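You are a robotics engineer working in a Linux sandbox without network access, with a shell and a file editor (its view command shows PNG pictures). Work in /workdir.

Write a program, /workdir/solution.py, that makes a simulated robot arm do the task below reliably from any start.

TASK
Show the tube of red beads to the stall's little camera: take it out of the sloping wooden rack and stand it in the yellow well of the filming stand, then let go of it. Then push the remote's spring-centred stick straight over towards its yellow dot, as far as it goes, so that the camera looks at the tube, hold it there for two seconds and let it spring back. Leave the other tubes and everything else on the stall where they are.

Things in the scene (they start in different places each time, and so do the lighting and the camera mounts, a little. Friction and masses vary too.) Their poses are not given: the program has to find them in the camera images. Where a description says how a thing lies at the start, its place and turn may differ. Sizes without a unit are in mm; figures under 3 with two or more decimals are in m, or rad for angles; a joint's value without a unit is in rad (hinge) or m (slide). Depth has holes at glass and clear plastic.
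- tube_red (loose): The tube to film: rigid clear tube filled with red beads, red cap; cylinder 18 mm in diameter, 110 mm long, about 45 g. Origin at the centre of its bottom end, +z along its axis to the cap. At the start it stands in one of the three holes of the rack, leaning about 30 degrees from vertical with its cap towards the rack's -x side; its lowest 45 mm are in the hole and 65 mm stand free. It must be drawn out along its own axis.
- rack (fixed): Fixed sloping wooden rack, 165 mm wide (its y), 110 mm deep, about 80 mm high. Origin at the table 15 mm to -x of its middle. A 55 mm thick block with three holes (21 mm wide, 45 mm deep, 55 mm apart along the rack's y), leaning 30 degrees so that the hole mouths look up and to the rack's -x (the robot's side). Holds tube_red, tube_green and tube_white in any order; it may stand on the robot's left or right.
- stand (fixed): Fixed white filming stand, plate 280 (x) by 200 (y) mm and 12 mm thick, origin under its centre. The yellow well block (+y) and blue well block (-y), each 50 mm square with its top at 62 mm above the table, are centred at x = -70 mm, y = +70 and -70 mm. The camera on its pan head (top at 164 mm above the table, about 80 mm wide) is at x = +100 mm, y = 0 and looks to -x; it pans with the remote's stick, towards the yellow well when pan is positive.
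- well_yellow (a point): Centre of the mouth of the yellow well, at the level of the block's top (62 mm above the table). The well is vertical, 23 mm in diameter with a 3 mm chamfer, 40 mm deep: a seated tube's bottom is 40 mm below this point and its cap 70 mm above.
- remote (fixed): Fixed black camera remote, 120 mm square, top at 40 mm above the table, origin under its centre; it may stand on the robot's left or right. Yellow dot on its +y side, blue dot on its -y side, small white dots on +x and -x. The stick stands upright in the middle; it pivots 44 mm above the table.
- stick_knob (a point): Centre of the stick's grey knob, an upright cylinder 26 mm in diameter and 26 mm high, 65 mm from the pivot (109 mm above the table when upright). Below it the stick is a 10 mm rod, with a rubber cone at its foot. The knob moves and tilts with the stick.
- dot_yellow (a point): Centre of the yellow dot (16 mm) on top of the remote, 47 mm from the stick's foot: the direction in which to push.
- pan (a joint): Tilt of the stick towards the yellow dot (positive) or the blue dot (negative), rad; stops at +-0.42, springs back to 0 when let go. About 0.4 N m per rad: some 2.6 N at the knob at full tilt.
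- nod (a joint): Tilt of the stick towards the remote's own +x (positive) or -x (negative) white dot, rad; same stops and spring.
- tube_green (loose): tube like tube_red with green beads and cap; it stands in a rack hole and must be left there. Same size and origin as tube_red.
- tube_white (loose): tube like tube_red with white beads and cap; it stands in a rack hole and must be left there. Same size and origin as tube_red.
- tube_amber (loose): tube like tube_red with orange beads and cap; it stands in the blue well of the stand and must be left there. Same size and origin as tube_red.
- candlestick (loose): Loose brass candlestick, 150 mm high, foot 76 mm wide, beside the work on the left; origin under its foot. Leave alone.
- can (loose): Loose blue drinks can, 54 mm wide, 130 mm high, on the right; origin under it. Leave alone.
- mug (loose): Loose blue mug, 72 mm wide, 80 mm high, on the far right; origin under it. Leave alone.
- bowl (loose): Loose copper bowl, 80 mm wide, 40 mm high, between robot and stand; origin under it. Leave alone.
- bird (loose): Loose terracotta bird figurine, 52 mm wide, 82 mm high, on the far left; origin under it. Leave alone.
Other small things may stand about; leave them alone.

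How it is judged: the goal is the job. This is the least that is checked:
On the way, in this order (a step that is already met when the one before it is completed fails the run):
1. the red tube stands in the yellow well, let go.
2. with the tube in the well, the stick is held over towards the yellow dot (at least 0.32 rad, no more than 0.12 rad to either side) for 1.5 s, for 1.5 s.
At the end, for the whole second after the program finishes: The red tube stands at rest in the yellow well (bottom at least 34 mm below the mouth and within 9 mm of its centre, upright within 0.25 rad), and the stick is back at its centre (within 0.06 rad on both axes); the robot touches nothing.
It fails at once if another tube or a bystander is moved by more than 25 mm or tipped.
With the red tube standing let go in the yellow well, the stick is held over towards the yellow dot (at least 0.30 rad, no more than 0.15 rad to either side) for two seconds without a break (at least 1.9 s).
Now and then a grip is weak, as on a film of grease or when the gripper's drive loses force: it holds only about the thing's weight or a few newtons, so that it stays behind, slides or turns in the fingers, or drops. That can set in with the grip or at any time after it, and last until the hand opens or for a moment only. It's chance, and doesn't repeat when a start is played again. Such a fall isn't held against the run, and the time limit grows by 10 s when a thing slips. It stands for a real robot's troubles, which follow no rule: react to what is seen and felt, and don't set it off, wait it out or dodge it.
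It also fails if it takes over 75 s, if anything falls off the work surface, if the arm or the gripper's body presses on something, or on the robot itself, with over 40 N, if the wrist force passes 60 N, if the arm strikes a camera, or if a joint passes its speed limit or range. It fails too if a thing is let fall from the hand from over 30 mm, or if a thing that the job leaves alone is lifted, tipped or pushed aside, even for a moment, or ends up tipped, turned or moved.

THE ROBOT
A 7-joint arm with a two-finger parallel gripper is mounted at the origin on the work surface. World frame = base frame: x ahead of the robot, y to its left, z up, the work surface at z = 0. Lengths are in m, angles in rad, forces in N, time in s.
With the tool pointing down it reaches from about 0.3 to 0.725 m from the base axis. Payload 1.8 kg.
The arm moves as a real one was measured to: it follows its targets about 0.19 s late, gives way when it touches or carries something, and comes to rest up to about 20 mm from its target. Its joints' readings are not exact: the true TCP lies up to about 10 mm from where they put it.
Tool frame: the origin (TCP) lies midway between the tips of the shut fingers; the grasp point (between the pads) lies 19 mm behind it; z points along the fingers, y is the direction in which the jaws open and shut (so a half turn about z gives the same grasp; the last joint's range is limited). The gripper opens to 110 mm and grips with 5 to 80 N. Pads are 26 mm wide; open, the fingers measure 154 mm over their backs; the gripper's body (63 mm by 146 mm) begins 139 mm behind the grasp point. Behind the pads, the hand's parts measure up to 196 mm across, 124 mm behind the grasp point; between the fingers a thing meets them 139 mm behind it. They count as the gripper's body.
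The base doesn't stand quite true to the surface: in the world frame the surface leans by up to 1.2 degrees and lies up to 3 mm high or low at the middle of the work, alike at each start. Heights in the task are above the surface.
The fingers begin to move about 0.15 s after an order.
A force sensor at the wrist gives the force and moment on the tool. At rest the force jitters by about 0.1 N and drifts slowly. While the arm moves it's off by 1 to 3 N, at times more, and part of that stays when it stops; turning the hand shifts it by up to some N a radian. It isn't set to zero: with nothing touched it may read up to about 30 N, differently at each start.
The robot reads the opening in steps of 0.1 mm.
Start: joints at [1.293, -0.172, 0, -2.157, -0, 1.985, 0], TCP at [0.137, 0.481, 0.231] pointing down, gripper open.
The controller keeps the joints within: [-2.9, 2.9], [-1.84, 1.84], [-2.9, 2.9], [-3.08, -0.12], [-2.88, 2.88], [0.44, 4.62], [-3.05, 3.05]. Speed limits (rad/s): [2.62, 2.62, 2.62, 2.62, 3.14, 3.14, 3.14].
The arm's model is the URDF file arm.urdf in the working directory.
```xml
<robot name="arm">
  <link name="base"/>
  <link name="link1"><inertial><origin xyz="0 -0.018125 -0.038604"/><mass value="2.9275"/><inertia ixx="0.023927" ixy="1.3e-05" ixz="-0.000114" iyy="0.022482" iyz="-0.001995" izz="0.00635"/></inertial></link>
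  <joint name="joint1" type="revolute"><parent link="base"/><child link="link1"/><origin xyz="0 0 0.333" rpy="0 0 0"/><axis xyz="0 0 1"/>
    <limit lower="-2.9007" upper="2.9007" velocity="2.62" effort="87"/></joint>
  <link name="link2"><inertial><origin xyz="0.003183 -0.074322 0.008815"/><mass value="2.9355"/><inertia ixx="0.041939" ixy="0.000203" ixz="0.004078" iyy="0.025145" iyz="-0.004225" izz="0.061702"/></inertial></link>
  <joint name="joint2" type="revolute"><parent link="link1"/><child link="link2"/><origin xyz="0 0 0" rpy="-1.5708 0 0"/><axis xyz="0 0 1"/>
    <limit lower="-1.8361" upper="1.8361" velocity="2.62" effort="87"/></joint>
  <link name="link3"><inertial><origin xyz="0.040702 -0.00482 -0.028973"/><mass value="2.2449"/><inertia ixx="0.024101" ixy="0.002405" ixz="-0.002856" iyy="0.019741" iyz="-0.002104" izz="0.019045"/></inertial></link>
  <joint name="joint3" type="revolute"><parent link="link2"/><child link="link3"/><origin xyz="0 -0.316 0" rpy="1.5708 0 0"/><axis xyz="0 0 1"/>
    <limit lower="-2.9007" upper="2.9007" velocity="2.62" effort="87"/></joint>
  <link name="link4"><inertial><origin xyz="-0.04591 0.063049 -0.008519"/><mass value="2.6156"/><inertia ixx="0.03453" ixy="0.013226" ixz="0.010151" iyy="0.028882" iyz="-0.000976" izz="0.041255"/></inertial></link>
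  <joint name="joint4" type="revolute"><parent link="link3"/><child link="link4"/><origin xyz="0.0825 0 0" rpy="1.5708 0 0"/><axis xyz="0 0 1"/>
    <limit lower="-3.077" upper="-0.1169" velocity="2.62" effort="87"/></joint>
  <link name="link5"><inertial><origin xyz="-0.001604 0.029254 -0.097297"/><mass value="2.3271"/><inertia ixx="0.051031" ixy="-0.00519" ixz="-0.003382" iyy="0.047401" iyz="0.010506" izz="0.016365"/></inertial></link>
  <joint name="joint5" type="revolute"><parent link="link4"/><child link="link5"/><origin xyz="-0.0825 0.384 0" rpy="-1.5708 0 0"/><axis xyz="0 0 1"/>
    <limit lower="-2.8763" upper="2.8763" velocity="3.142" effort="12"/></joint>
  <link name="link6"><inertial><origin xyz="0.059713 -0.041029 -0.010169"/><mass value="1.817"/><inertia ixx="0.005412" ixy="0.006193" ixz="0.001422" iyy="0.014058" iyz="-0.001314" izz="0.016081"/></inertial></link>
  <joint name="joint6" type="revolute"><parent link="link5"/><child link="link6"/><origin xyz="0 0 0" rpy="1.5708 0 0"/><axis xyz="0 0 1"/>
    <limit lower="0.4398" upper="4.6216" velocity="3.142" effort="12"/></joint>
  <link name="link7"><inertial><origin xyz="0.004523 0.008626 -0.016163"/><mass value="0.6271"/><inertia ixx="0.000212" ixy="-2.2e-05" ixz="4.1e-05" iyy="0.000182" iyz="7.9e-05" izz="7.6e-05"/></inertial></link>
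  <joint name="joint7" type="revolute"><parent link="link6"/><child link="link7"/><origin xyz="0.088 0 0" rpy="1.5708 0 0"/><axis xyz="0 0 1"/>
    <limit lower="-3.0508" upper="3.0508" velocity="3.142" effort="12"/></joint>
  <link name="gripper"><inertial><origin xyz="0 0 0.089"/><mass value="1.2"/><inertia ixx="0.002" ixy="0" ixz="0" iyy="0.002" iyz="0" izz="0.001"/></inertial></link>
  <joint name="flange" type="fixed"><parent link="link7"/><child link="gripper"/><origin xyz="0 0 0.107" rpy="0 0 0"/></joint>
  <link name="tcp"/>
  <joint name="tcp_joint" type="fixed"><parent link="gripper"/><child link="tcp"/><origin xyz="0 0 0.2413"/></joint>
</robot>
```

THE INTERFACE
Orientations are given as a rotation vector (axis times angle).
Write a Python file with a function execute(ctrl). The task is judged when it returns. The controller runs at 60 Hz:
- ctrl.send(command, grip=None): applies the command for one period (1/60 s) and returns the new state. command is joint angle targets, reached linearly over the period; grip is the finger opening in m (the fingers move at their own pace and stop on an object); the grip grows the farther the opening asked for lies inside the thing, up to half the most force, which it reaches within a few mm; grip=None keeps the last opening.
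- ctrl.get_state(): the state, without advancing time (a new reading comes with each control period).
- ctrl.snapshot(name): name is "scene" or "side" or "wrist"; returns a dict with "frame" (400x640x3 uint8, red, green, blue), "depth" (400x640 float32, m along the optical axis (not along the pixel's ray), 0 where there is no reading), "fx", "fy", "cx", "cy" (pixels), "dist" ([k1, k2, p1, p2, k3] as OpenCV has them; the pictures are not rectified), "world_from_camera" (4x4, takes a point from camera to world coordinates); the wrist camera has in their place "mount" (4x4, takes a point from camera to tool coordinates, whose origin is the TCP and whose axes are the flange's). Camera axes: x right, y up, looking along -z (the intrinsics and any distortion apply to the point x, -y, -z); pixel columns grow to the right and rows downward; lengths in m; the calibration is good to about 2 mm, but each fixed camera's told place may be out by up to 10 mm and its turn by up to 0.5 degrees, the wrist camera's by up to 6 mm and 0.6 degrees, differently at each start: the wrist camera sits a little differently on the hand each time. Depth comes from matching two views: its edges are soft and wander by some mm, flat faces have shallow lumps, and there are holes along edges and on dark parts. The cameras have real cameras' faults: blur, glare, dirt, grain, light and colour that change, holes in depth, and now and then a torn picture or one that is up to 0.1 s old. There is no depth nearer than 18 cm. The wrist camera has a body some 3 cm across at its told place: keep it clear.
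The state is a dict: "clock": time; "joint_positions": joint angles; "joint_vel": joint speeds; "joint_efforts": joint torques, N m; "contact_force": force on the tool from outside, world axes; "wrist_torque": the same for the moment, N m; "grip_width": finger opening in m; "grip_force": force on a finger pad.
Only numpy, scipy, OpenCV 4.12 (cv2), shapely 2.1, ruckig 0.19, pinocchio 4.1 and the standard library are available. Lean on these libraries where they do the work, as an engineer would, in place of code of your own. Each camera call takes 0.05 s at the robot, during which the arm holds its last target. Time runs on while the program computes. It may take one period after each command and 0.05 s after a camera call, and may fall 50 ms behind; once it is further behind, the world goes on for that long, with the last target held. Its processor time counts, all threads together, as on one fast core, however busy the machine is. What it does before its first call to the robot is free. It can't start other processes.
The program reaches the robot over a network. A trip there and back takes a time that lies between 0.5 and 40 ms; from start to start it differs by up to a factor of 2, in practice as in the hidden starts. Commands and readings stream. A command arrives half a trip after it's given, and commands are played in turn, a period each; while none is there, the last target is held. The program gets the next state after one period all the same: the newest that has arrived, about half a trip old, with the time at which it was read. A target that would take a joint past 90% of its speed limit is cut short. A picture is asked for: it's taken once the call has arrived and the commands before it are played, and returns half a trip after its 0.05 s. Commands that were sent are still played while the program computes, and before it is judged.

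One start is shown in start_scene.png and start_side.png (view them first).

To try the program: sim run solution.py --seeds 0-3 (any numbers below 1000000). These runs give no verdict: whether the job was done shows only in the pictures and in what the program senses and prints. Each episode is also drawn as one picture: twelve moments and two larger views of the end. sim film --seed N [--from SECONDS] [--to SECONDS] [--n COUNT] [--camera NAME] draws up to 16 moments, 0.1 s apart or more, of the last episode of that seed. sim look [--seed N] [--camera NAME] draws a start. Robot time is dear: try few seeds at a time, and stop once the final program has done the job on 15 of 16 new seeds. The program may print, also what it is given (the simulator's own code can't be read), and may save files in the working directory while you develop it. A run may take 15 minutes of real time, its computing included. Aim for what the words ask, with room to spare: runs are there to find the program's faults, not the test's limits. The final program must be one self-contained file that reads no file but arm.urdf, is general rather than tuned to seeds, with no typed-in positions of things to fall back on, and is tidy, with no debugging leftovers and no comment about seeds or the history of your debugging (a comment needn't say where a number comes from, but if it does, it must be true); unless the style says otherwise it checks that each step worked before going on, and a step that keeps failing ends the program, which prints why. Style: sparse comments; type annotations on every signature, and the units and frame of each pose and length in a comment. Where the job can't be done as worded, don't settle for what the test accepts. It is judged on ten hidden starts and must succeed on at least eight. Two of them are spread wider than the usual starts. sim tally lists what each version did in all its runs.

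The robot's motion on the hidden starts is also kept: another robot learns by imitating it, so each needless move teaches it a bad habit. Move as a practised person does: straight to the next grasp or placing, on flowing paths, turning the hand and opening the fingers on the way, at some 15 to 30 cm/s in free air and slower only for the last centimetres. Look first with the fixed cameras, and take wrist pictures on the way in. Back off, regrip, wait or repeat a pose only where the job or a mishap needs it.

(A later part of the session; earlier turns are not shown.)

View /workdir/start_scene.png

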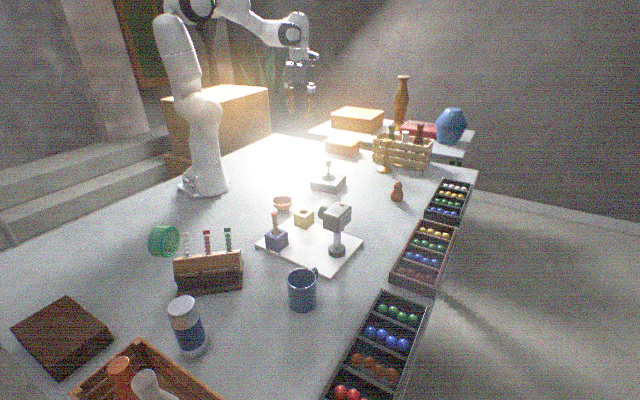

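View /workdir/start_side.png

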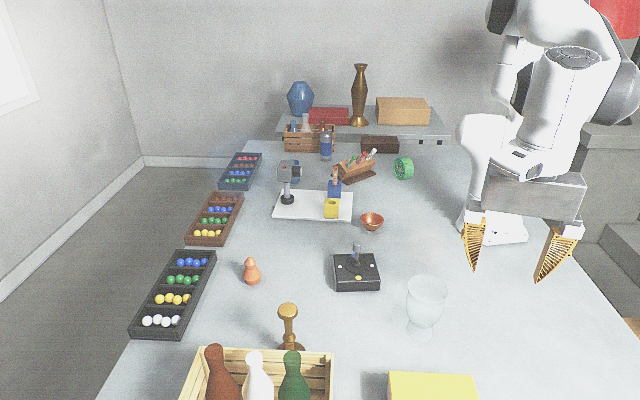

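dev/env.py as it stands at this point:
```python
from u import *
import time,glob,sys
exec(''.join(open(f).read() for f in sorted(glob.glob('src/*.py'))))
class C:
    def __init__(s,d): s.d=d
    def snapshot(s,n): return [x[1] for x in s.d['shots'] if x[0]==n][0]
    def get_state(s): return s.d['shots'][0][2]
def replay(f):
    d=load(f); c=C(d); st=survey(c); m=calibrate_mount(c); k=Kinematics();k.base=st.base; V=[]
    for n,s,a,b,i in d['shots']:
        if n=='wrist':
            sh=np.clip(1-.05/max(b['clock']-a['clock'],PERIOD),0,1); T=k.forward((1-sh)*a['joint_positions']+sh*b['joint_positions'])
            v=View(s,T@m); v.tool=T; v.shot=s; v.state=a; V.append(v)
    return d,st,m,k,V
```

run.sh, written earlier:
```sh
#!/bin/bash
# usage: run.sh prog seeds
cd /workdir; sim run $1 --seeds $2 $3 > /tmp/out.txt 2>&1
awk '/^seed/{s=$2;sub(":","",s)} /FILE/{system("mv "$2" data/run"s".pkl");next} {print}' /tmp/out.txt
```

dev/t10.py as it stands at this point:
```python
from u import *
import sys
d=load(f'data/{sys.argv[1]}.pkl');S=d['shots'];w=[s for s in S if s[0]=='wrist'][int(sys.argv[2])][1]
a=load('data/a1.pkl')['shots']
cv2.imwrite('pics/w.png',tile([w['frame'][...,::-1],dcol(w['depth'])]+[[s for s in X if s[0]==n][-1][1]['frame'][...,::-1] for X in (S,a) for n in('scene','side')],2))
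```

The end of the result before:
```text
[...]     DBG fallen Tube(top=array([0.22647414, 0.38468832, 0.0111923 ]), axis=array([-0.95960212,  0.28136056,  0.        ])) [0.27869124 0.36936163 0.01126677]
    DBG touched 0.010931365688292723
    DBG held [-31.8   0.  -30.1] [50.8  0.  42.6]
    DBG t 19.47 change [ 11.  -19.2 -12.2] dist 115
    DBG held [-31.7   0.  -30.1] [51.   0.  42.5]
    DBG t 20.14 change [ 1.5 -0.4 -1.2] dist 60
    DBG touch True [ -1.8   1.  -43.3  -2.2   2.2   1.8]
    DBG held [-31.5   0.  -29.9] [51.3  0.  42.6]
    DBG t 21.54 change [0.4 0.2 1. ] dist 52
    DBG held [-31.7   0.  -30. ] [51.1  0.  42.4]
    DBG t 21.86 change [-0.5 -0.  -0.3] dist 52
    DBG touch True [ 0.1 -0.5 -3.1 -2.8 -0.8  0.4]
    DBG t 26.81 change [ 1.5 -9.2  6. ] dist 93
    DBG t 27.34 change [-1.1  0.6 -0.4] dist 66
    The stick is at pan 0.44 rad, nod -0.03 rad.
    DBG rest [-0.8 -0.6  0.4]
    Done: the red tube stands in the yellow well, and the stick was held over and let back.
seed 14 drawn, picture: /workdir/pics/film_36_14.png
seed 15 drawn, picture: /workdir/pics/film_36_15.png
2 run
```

```bash
cd /workdir; grep -c DBG solution.py; sim run solution.py --seeds 100-107
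```

```text
0
seed 100: ran (21.59 s, 0.46 s of it while the program computed)
  peaks (forces smoothed over 0.04 s; joint_speed as a share of its limit): {'wrist_N': 15.54, 'joint_speed': 0.34}
  printed:
    The stick is at pan 0.44 rad, nod -0.02 rad.
    Done: the red tube stands in the yellow well, and the stick was held over and let back.
seed 101: ran (21.82 s, 0.47 s of it while the program computed)
  peaks (forces smoothed over 0.04 s; joint_speed as a share of its limit): {'wrist_N': 15.59, 'joint_speed': 0.37}
  printed:
    The stick is at pan 0.43 rad, nod -0.03 rad.
    Done: the red tube stands in the yellow well, and the stick was held over and let back.
seed 102: ran (21.85 s, 0.43 s of it while the program computed)
  peaks (forces smoothed over 0.04 s; joint_speed as a share of its limit): {'wrist_N': 14.75, 'joint_speed': 0.25}
  printed:
    The stick is at pan 0.45 rad, nod -0.03 rad.
    Done: the red tube stands in the yellow well, and the stick was held over and let back.
seed 103: ran (21.6 s, 0.45 s of it while the program computed)
  peaks (forces smoothed over 0.04 s; joint_speed as a share of its limit): {'wrist_N': 16.14, 'joint_speed': 0.38}
  printed:
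    The stick is at pan 0.44 rad, nod 0.01 rad.
    Done: the red tube stands in the yellow well, and the stick was held over and let back.
seed 104: ran (20.67 s, 0.46 s of it while the program computed)
  peaks (forces smoothed over 0.04 s; joint_speed as a share of its limit): {'wrist_N': 15.07, 'joint_speed': 0.26}
  printed:
    The stick is at pan 0.45 rad, nod -0.04 rad.
    Done: the red tube stands in the yellow well, and the stick was held over and let back.
seed 105: ran (21.81 s, 0.47 s of it while the program computed)
  peaks (forces smoothed over 0.04 s; joint_speed as a share of its limit): {'wrist_N': 15.61, 'joint_speed': 0.26}
  printed:
    The stick is at pan 0.42 rad, nod -0.03 rad.
    Done: the red tube stands in the yellow well, and the stick was held over and let back.
seed 106: ran (22.01 s, 0.43 s of it while the program computed)
  peaks (forces smoothed over 0.04 s; joint_speed as a share of its limit): {'wrist_N': 15.95, 'joint_speed': 0.32}
  printed:
    The stick is at pan 0.42 rad, nod -0.04 rad.
    Done: the red tube stands in the yellow well, and the stick was held over and let back.
seed 107: ran (20.45 s, 0.46 s of it while the program computed)
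  peaks (forces smoothed over 0.04 s; joint_speed as a share of its limit): {'wrist_N': 14.31, 'joint_speed': 0.49}
  printed:
    The stick is at pan 0.43 rad, nod -0.02 rad.
    Done: the red tube stands in the yellow well, and the stick was held over and let back.
seed 100 drawn, picture: /workdir/pics/film_44_100.png
seed 101 drawn, picture: /workdir/pics/film_44_101.png
seed 102 drawn, picture: /workdir/pics/film_44_102.png
seed 103 drawn, picture: /workdir/pics/film_44_103.png
seed 104 drawn, picture: /workdir/pics/film_44_104.png
seed 105 drawn, picture: /workdir/pics/film_44_105.png
seed 106 drawn, picture: /workdir/pics/film_44_106.png
seed 107 drawn, picture: /workdir/pics/film_44_107.png
8 run
```

```bash
cd /workdir; sim run solution.py --seeds 108-115; python3 - <<'E'
import cv2,glob,numpy as np
I=[cv2.imread(sorted(glob.glob(f'pics/film_*_{s}.png'))[-1]) for s in range(100,116)]
for n,J in (('a',I[:8]),('b',I[8:])):
    T=[np.hstack([np.vstack([cv2.resize(i[65:215,50:250],(300,225)),cv2.resize(i[515:665,950:1150],(300,225))]),cv2.resize(i[790:1090,700:1100],(600,450))]) for i in J]
    cv2.imwrite(f'pics/end_{n}.png',np.vstack([np.hstack(T[k:k+2]) for k in (0,2,4,6)]))
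E
sim film --seed 103 --from 3 --to 20 --n 16 --camera wrist
```

View /workdir/pics/end_a.png

View /workdir/pics/end_b.png

```text
seed 108: ran (21.23 s, 0.47 s of it while the program computed)
  peaks (forces smoothed over 0.04 s; joint_speed as a share of its limit): {'wrist_N': 14.44, 'joint_speed': 0.52}
  printed:
    The stick is at pan 0.42 rad, nod -0.00 rad.
    Done: the red tube stands in the yellow well, and the stick was held over and let back.
seed 109: ran (24.68 s, 0.46 s of it while the program computed)
  peaks (forces smoothed over 0.04 s; joint_speed as a share of its limit): {'wrist_N': 15.98, 'joint_speed': 0.22}
  printed:
    The stick is at pan 0.42 rad, nod -0.03 rad.
    Done: the red tube stands in the yellow well, and the stick was held over and let back.
seed 110: ran (21.57 s, 0.45 s of it while the program computed)
  peaks (forces smoothed over 0.04 s; joint_speed as a share of its limit): {'wrist_N': 13.36, 'joint_speed': 0.51}
  printed:
    The stick is at pan 0.44 rad, nod -0.01 rad.
    Done: the red tube stands in the yellow well, and the stick was held over and let back.
seed 111: ran (20.27 s, 0.46 s of it while the program computed)
  peaks (forces smoothed over 0.04 s; joint_speed as a share of its limit): {'wrist_N': 14.53, 'joint_speed': 0.27}
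  printed:
    The stick is at pan 0.42 rad, nod -0.01 rad.
    Done: the red tube stands in the yellow well, and the stick was held over and let back.
seed 112: ran (21.5 s, 0.42 s of it while the program computed)
  peaks (forces smoothed over 0.04 s; joint_speed as a share of its limit): {'wrist_N': 14.56, 'joint_speed': 0.34}
  printed:
    The stick is at pan 0.45 rad, nod -0.02 rad.
    Done: the red tube stands in the yellow well, and the stick was held over and let back.
seed 113: ran (20.87 s, 0.46 s of it while the program computed)
  peaks (forces smoothed over 0.04 s; joint_speed as a share of its limit): {'wrist_N': 13.76, 'joint_speed': 0.42}
  printed:
    The stick is at pan 0.45 rad, nod -0.02 rad.
    Done: the red tube stands in the yellow well, and the stick was held over and let back.
seed 114: ran (24.71 s, 0.45 s of it while the program computed)
  peaks (forces smoothed over 0.04 s; joint_speed as a share of its limit): {'wrist_N': 5.75, 'joint_speed': 0.28}
  printed:
    Backing off the stick: the wrist camera does not show the yellow dot.
    Backing off the stick: the wrist camera does not show the yellow dot.
    Backing off the stick: the wrist camera does not show the yellow dot.
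    Gave up: three tries did not hold the stick over.
seed 115: ran (23.75 s, 0.43 s of it while the program computed)
  peaks (forces smoothed over 0.04 s; joint_speed as a share of its limit): {'wrist_N': 16.66, 'joint_speed': 0.35}
  printed:
    The stick is at pan 0.44 rad, nod -0.02 rad.
    Done: the red tube stands in the yellow well, and the stick was held over and let back.
seed 108 drawn, picture: /workdir/pics/film_52_108.png
seed 109 drawn, picture: /workdir/pics/film_52_109.png
seed 110 drawn, picture: /workdir/pics/film_52_110.png
seed 111 drawn, picture: /workdir/pics/film_52_111.png
seed 112 drawn, picture: /workdir/pics/film_52_112.png
seed 113 drawn, picture: /workdir/pics/film_52_113.png
seed 114 drawn, picture: /workdir/pics/film_52_114.png
seed 115 drawn, picture: /workdir/pics/film_52_115.png
8 run
picture: /workdir/pics/part_0_103.png
```

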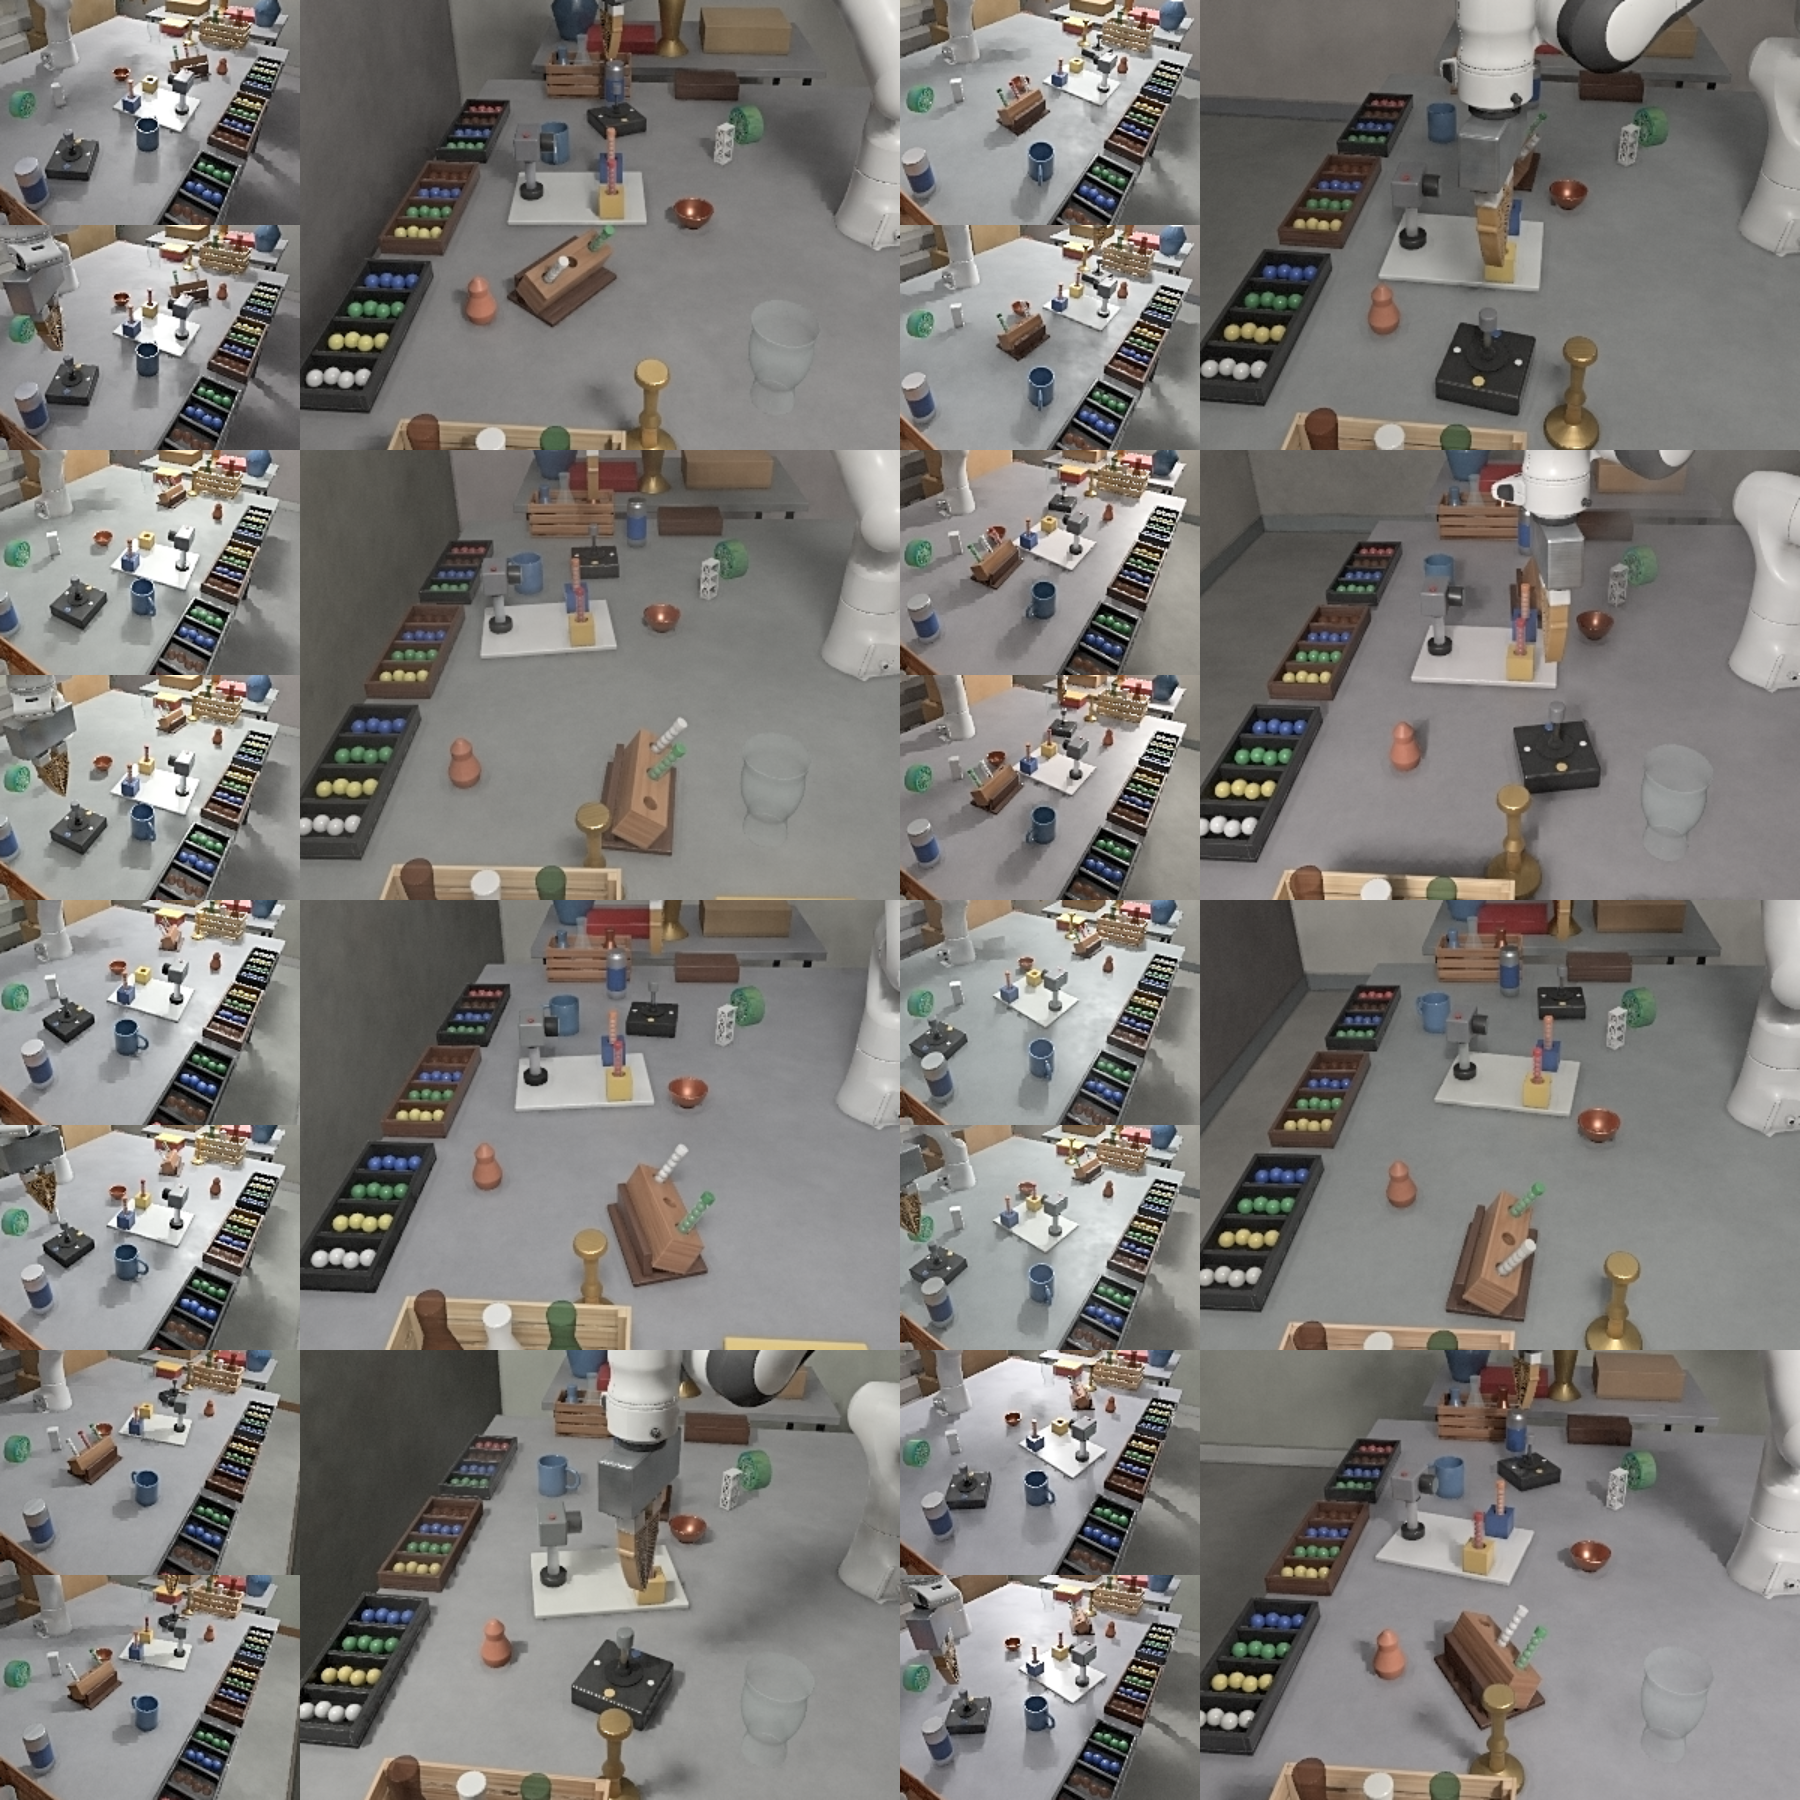

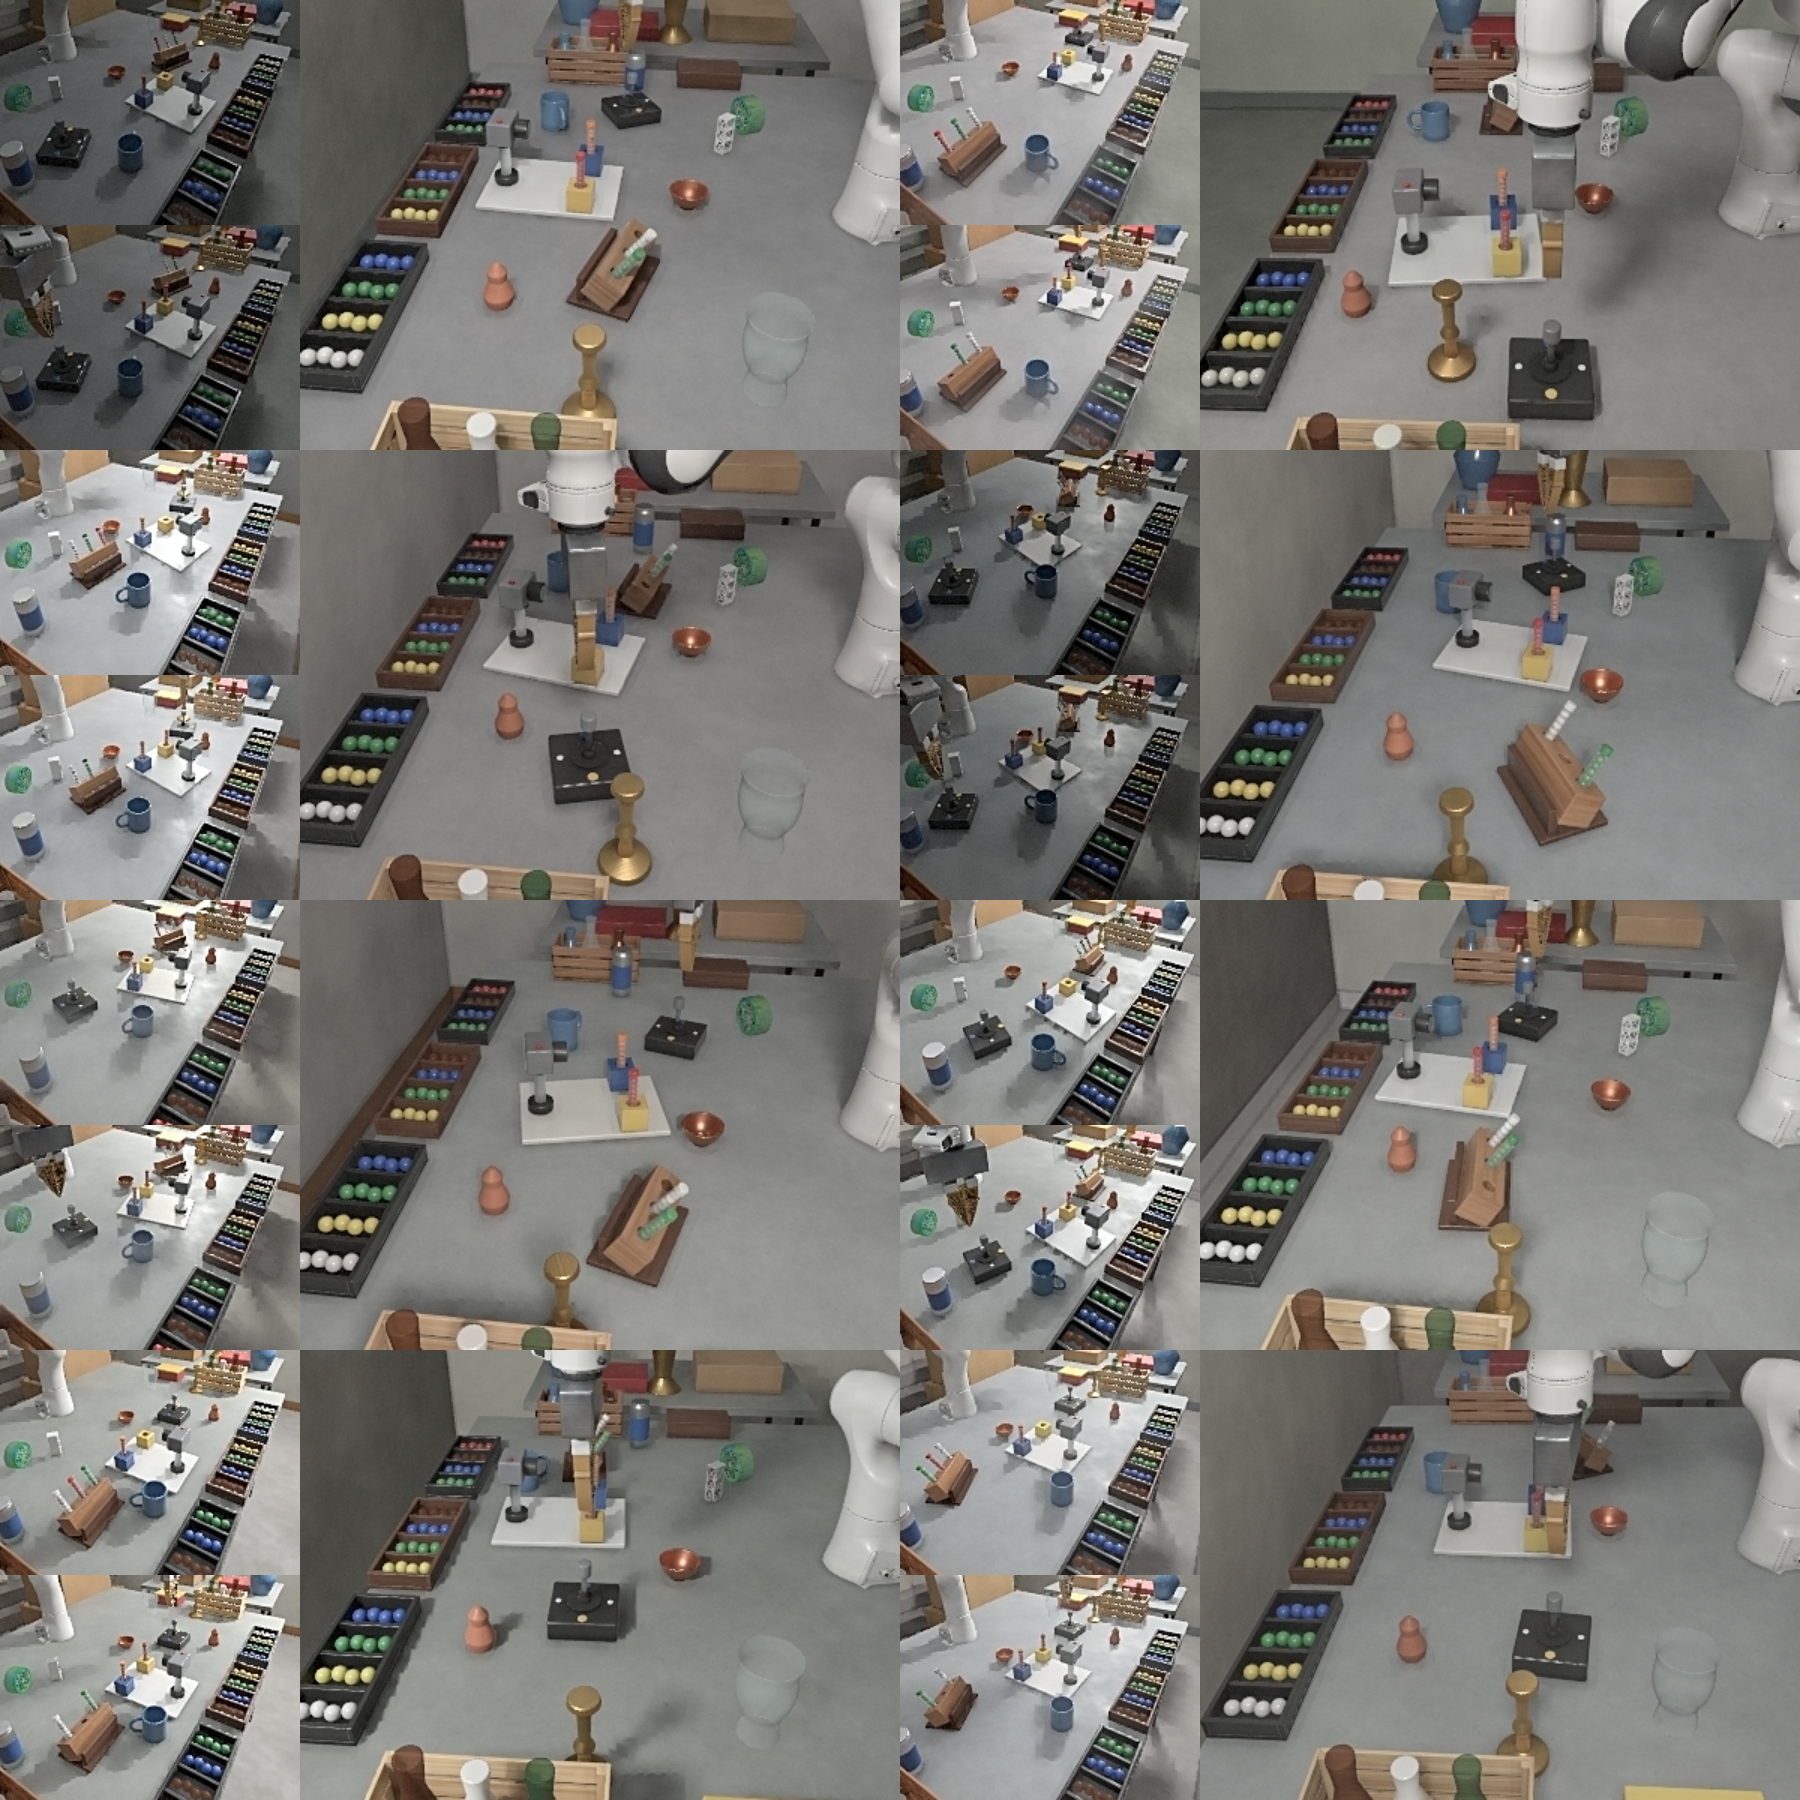

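```bash
cd /workdir; cp solution.py dev/v1.py; dev/run.sh dev/p.py 114 | uniq | head -20; cat > dev/t15.py <<'E'
from env import *
d,st,m,k,V=replay('data/run114.pkl'); ims=[]
for v in V[6:18:2]:
    kn=find_disc(v,st.remote[:3,3]+KNOB_TOP*UP,UP,KNOB_RADIUS,'')[0]; c,H=v.rectify(make_pose(np.eye(3),kn-.082*UP),60); t=cv2.GaussianBlur(yellowness(c),(0,0),3); print(kn-st.remote[:3,3],t.max(),np.median(t),t[107,60],c[107,60])
    ims.append(cv2.resize(np.vstack([c[...,::-1],dcol(t+100,70,160),dcol(np.nan_to_num(H),-.02,.1)]),None,fx=2.5,fy=2.5))
cv2.imwrite('pics/w.png',tile(ims,6))
E
python3 dev/t15.py
```

View /workdir/pics/w.png

```text
seed 114: ran (23.17 s, 0.53 s of it while the program computed)
  peaks (forces smoothed over 0.04 s; joint_speed as a share of its limit): {'wrist_N': 14.87, 'joint_speed': 0.28}
  printed:
    DBG skew 22.0 rack [ 0.575 -0.4  ]
    DBG t 5.51 change [-5.8 -7.9  3.3] dist 100
    DBG t 6.04 change [ 0.4 -0.1  0.3] dist 72
    DBG err [-0.8  0.2  1.9  0.6 -1.   0.1]
    DBG held [ -7.    0.  -37.5] [35.9  0.  63.8]
    DBG t 10.43 change [  7.6 -12.6  -0.8] dist 106
    DBG held [ -7.    0.  -37.3] [36.5  0.  63.7]
    DBG t 11.01 change [-0.2  1.3 -0.4] dist 68
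    DBG touch False [-0.6 -0.1 -0.7 -0.3  1.8 -0.5]
    DBG t 15.06 change [ 4.6 -5.   0.4] dist 99
    DBG t 15.61 change [ 0.3  1.  -0.1] dist 64
    The stick is at pan 0.44 rad, nod -0.02 rad.
    DBG rest [-0.5  0.   0. ]
    Done: the red tube stands in the yellow well, and the stick was held over and let back.
seed 114 drawn, picture: /workdir/pics/film_53_114.png
1 run
[ 0.0062 -0.005   0.1224] 76.361275 -1.9667668 73.96131 [169 138  56]
Traceback (most recent call last):
  File "/workdir/dev/t15.py", line 4, in <module>
    kn=find_disc(v,st.remote[:3,3]+KNOB_TOP*UP,UP,KNOB_RADIUS,'')[0]; c,H=v.rectify(make_pose(np.eye(3),kn-.082*UP),60); t=cv2.GaussianBlur(yellowness(c),(0,0),3); print(kn-st.remote[:3,3],t.max(),np.median(t),t[107,60],c[107,60])
       ~~~~~~~~~^^^^^^^^^^^^^^^^^^^^^^^^^^^^^^^^^^^^^^^^^^^^^^^^^
  File "<string>", line 377, in find_disc
  File "<string>", line 367, in find_face
env.Failure: the wrist camera does not show the outline of
```

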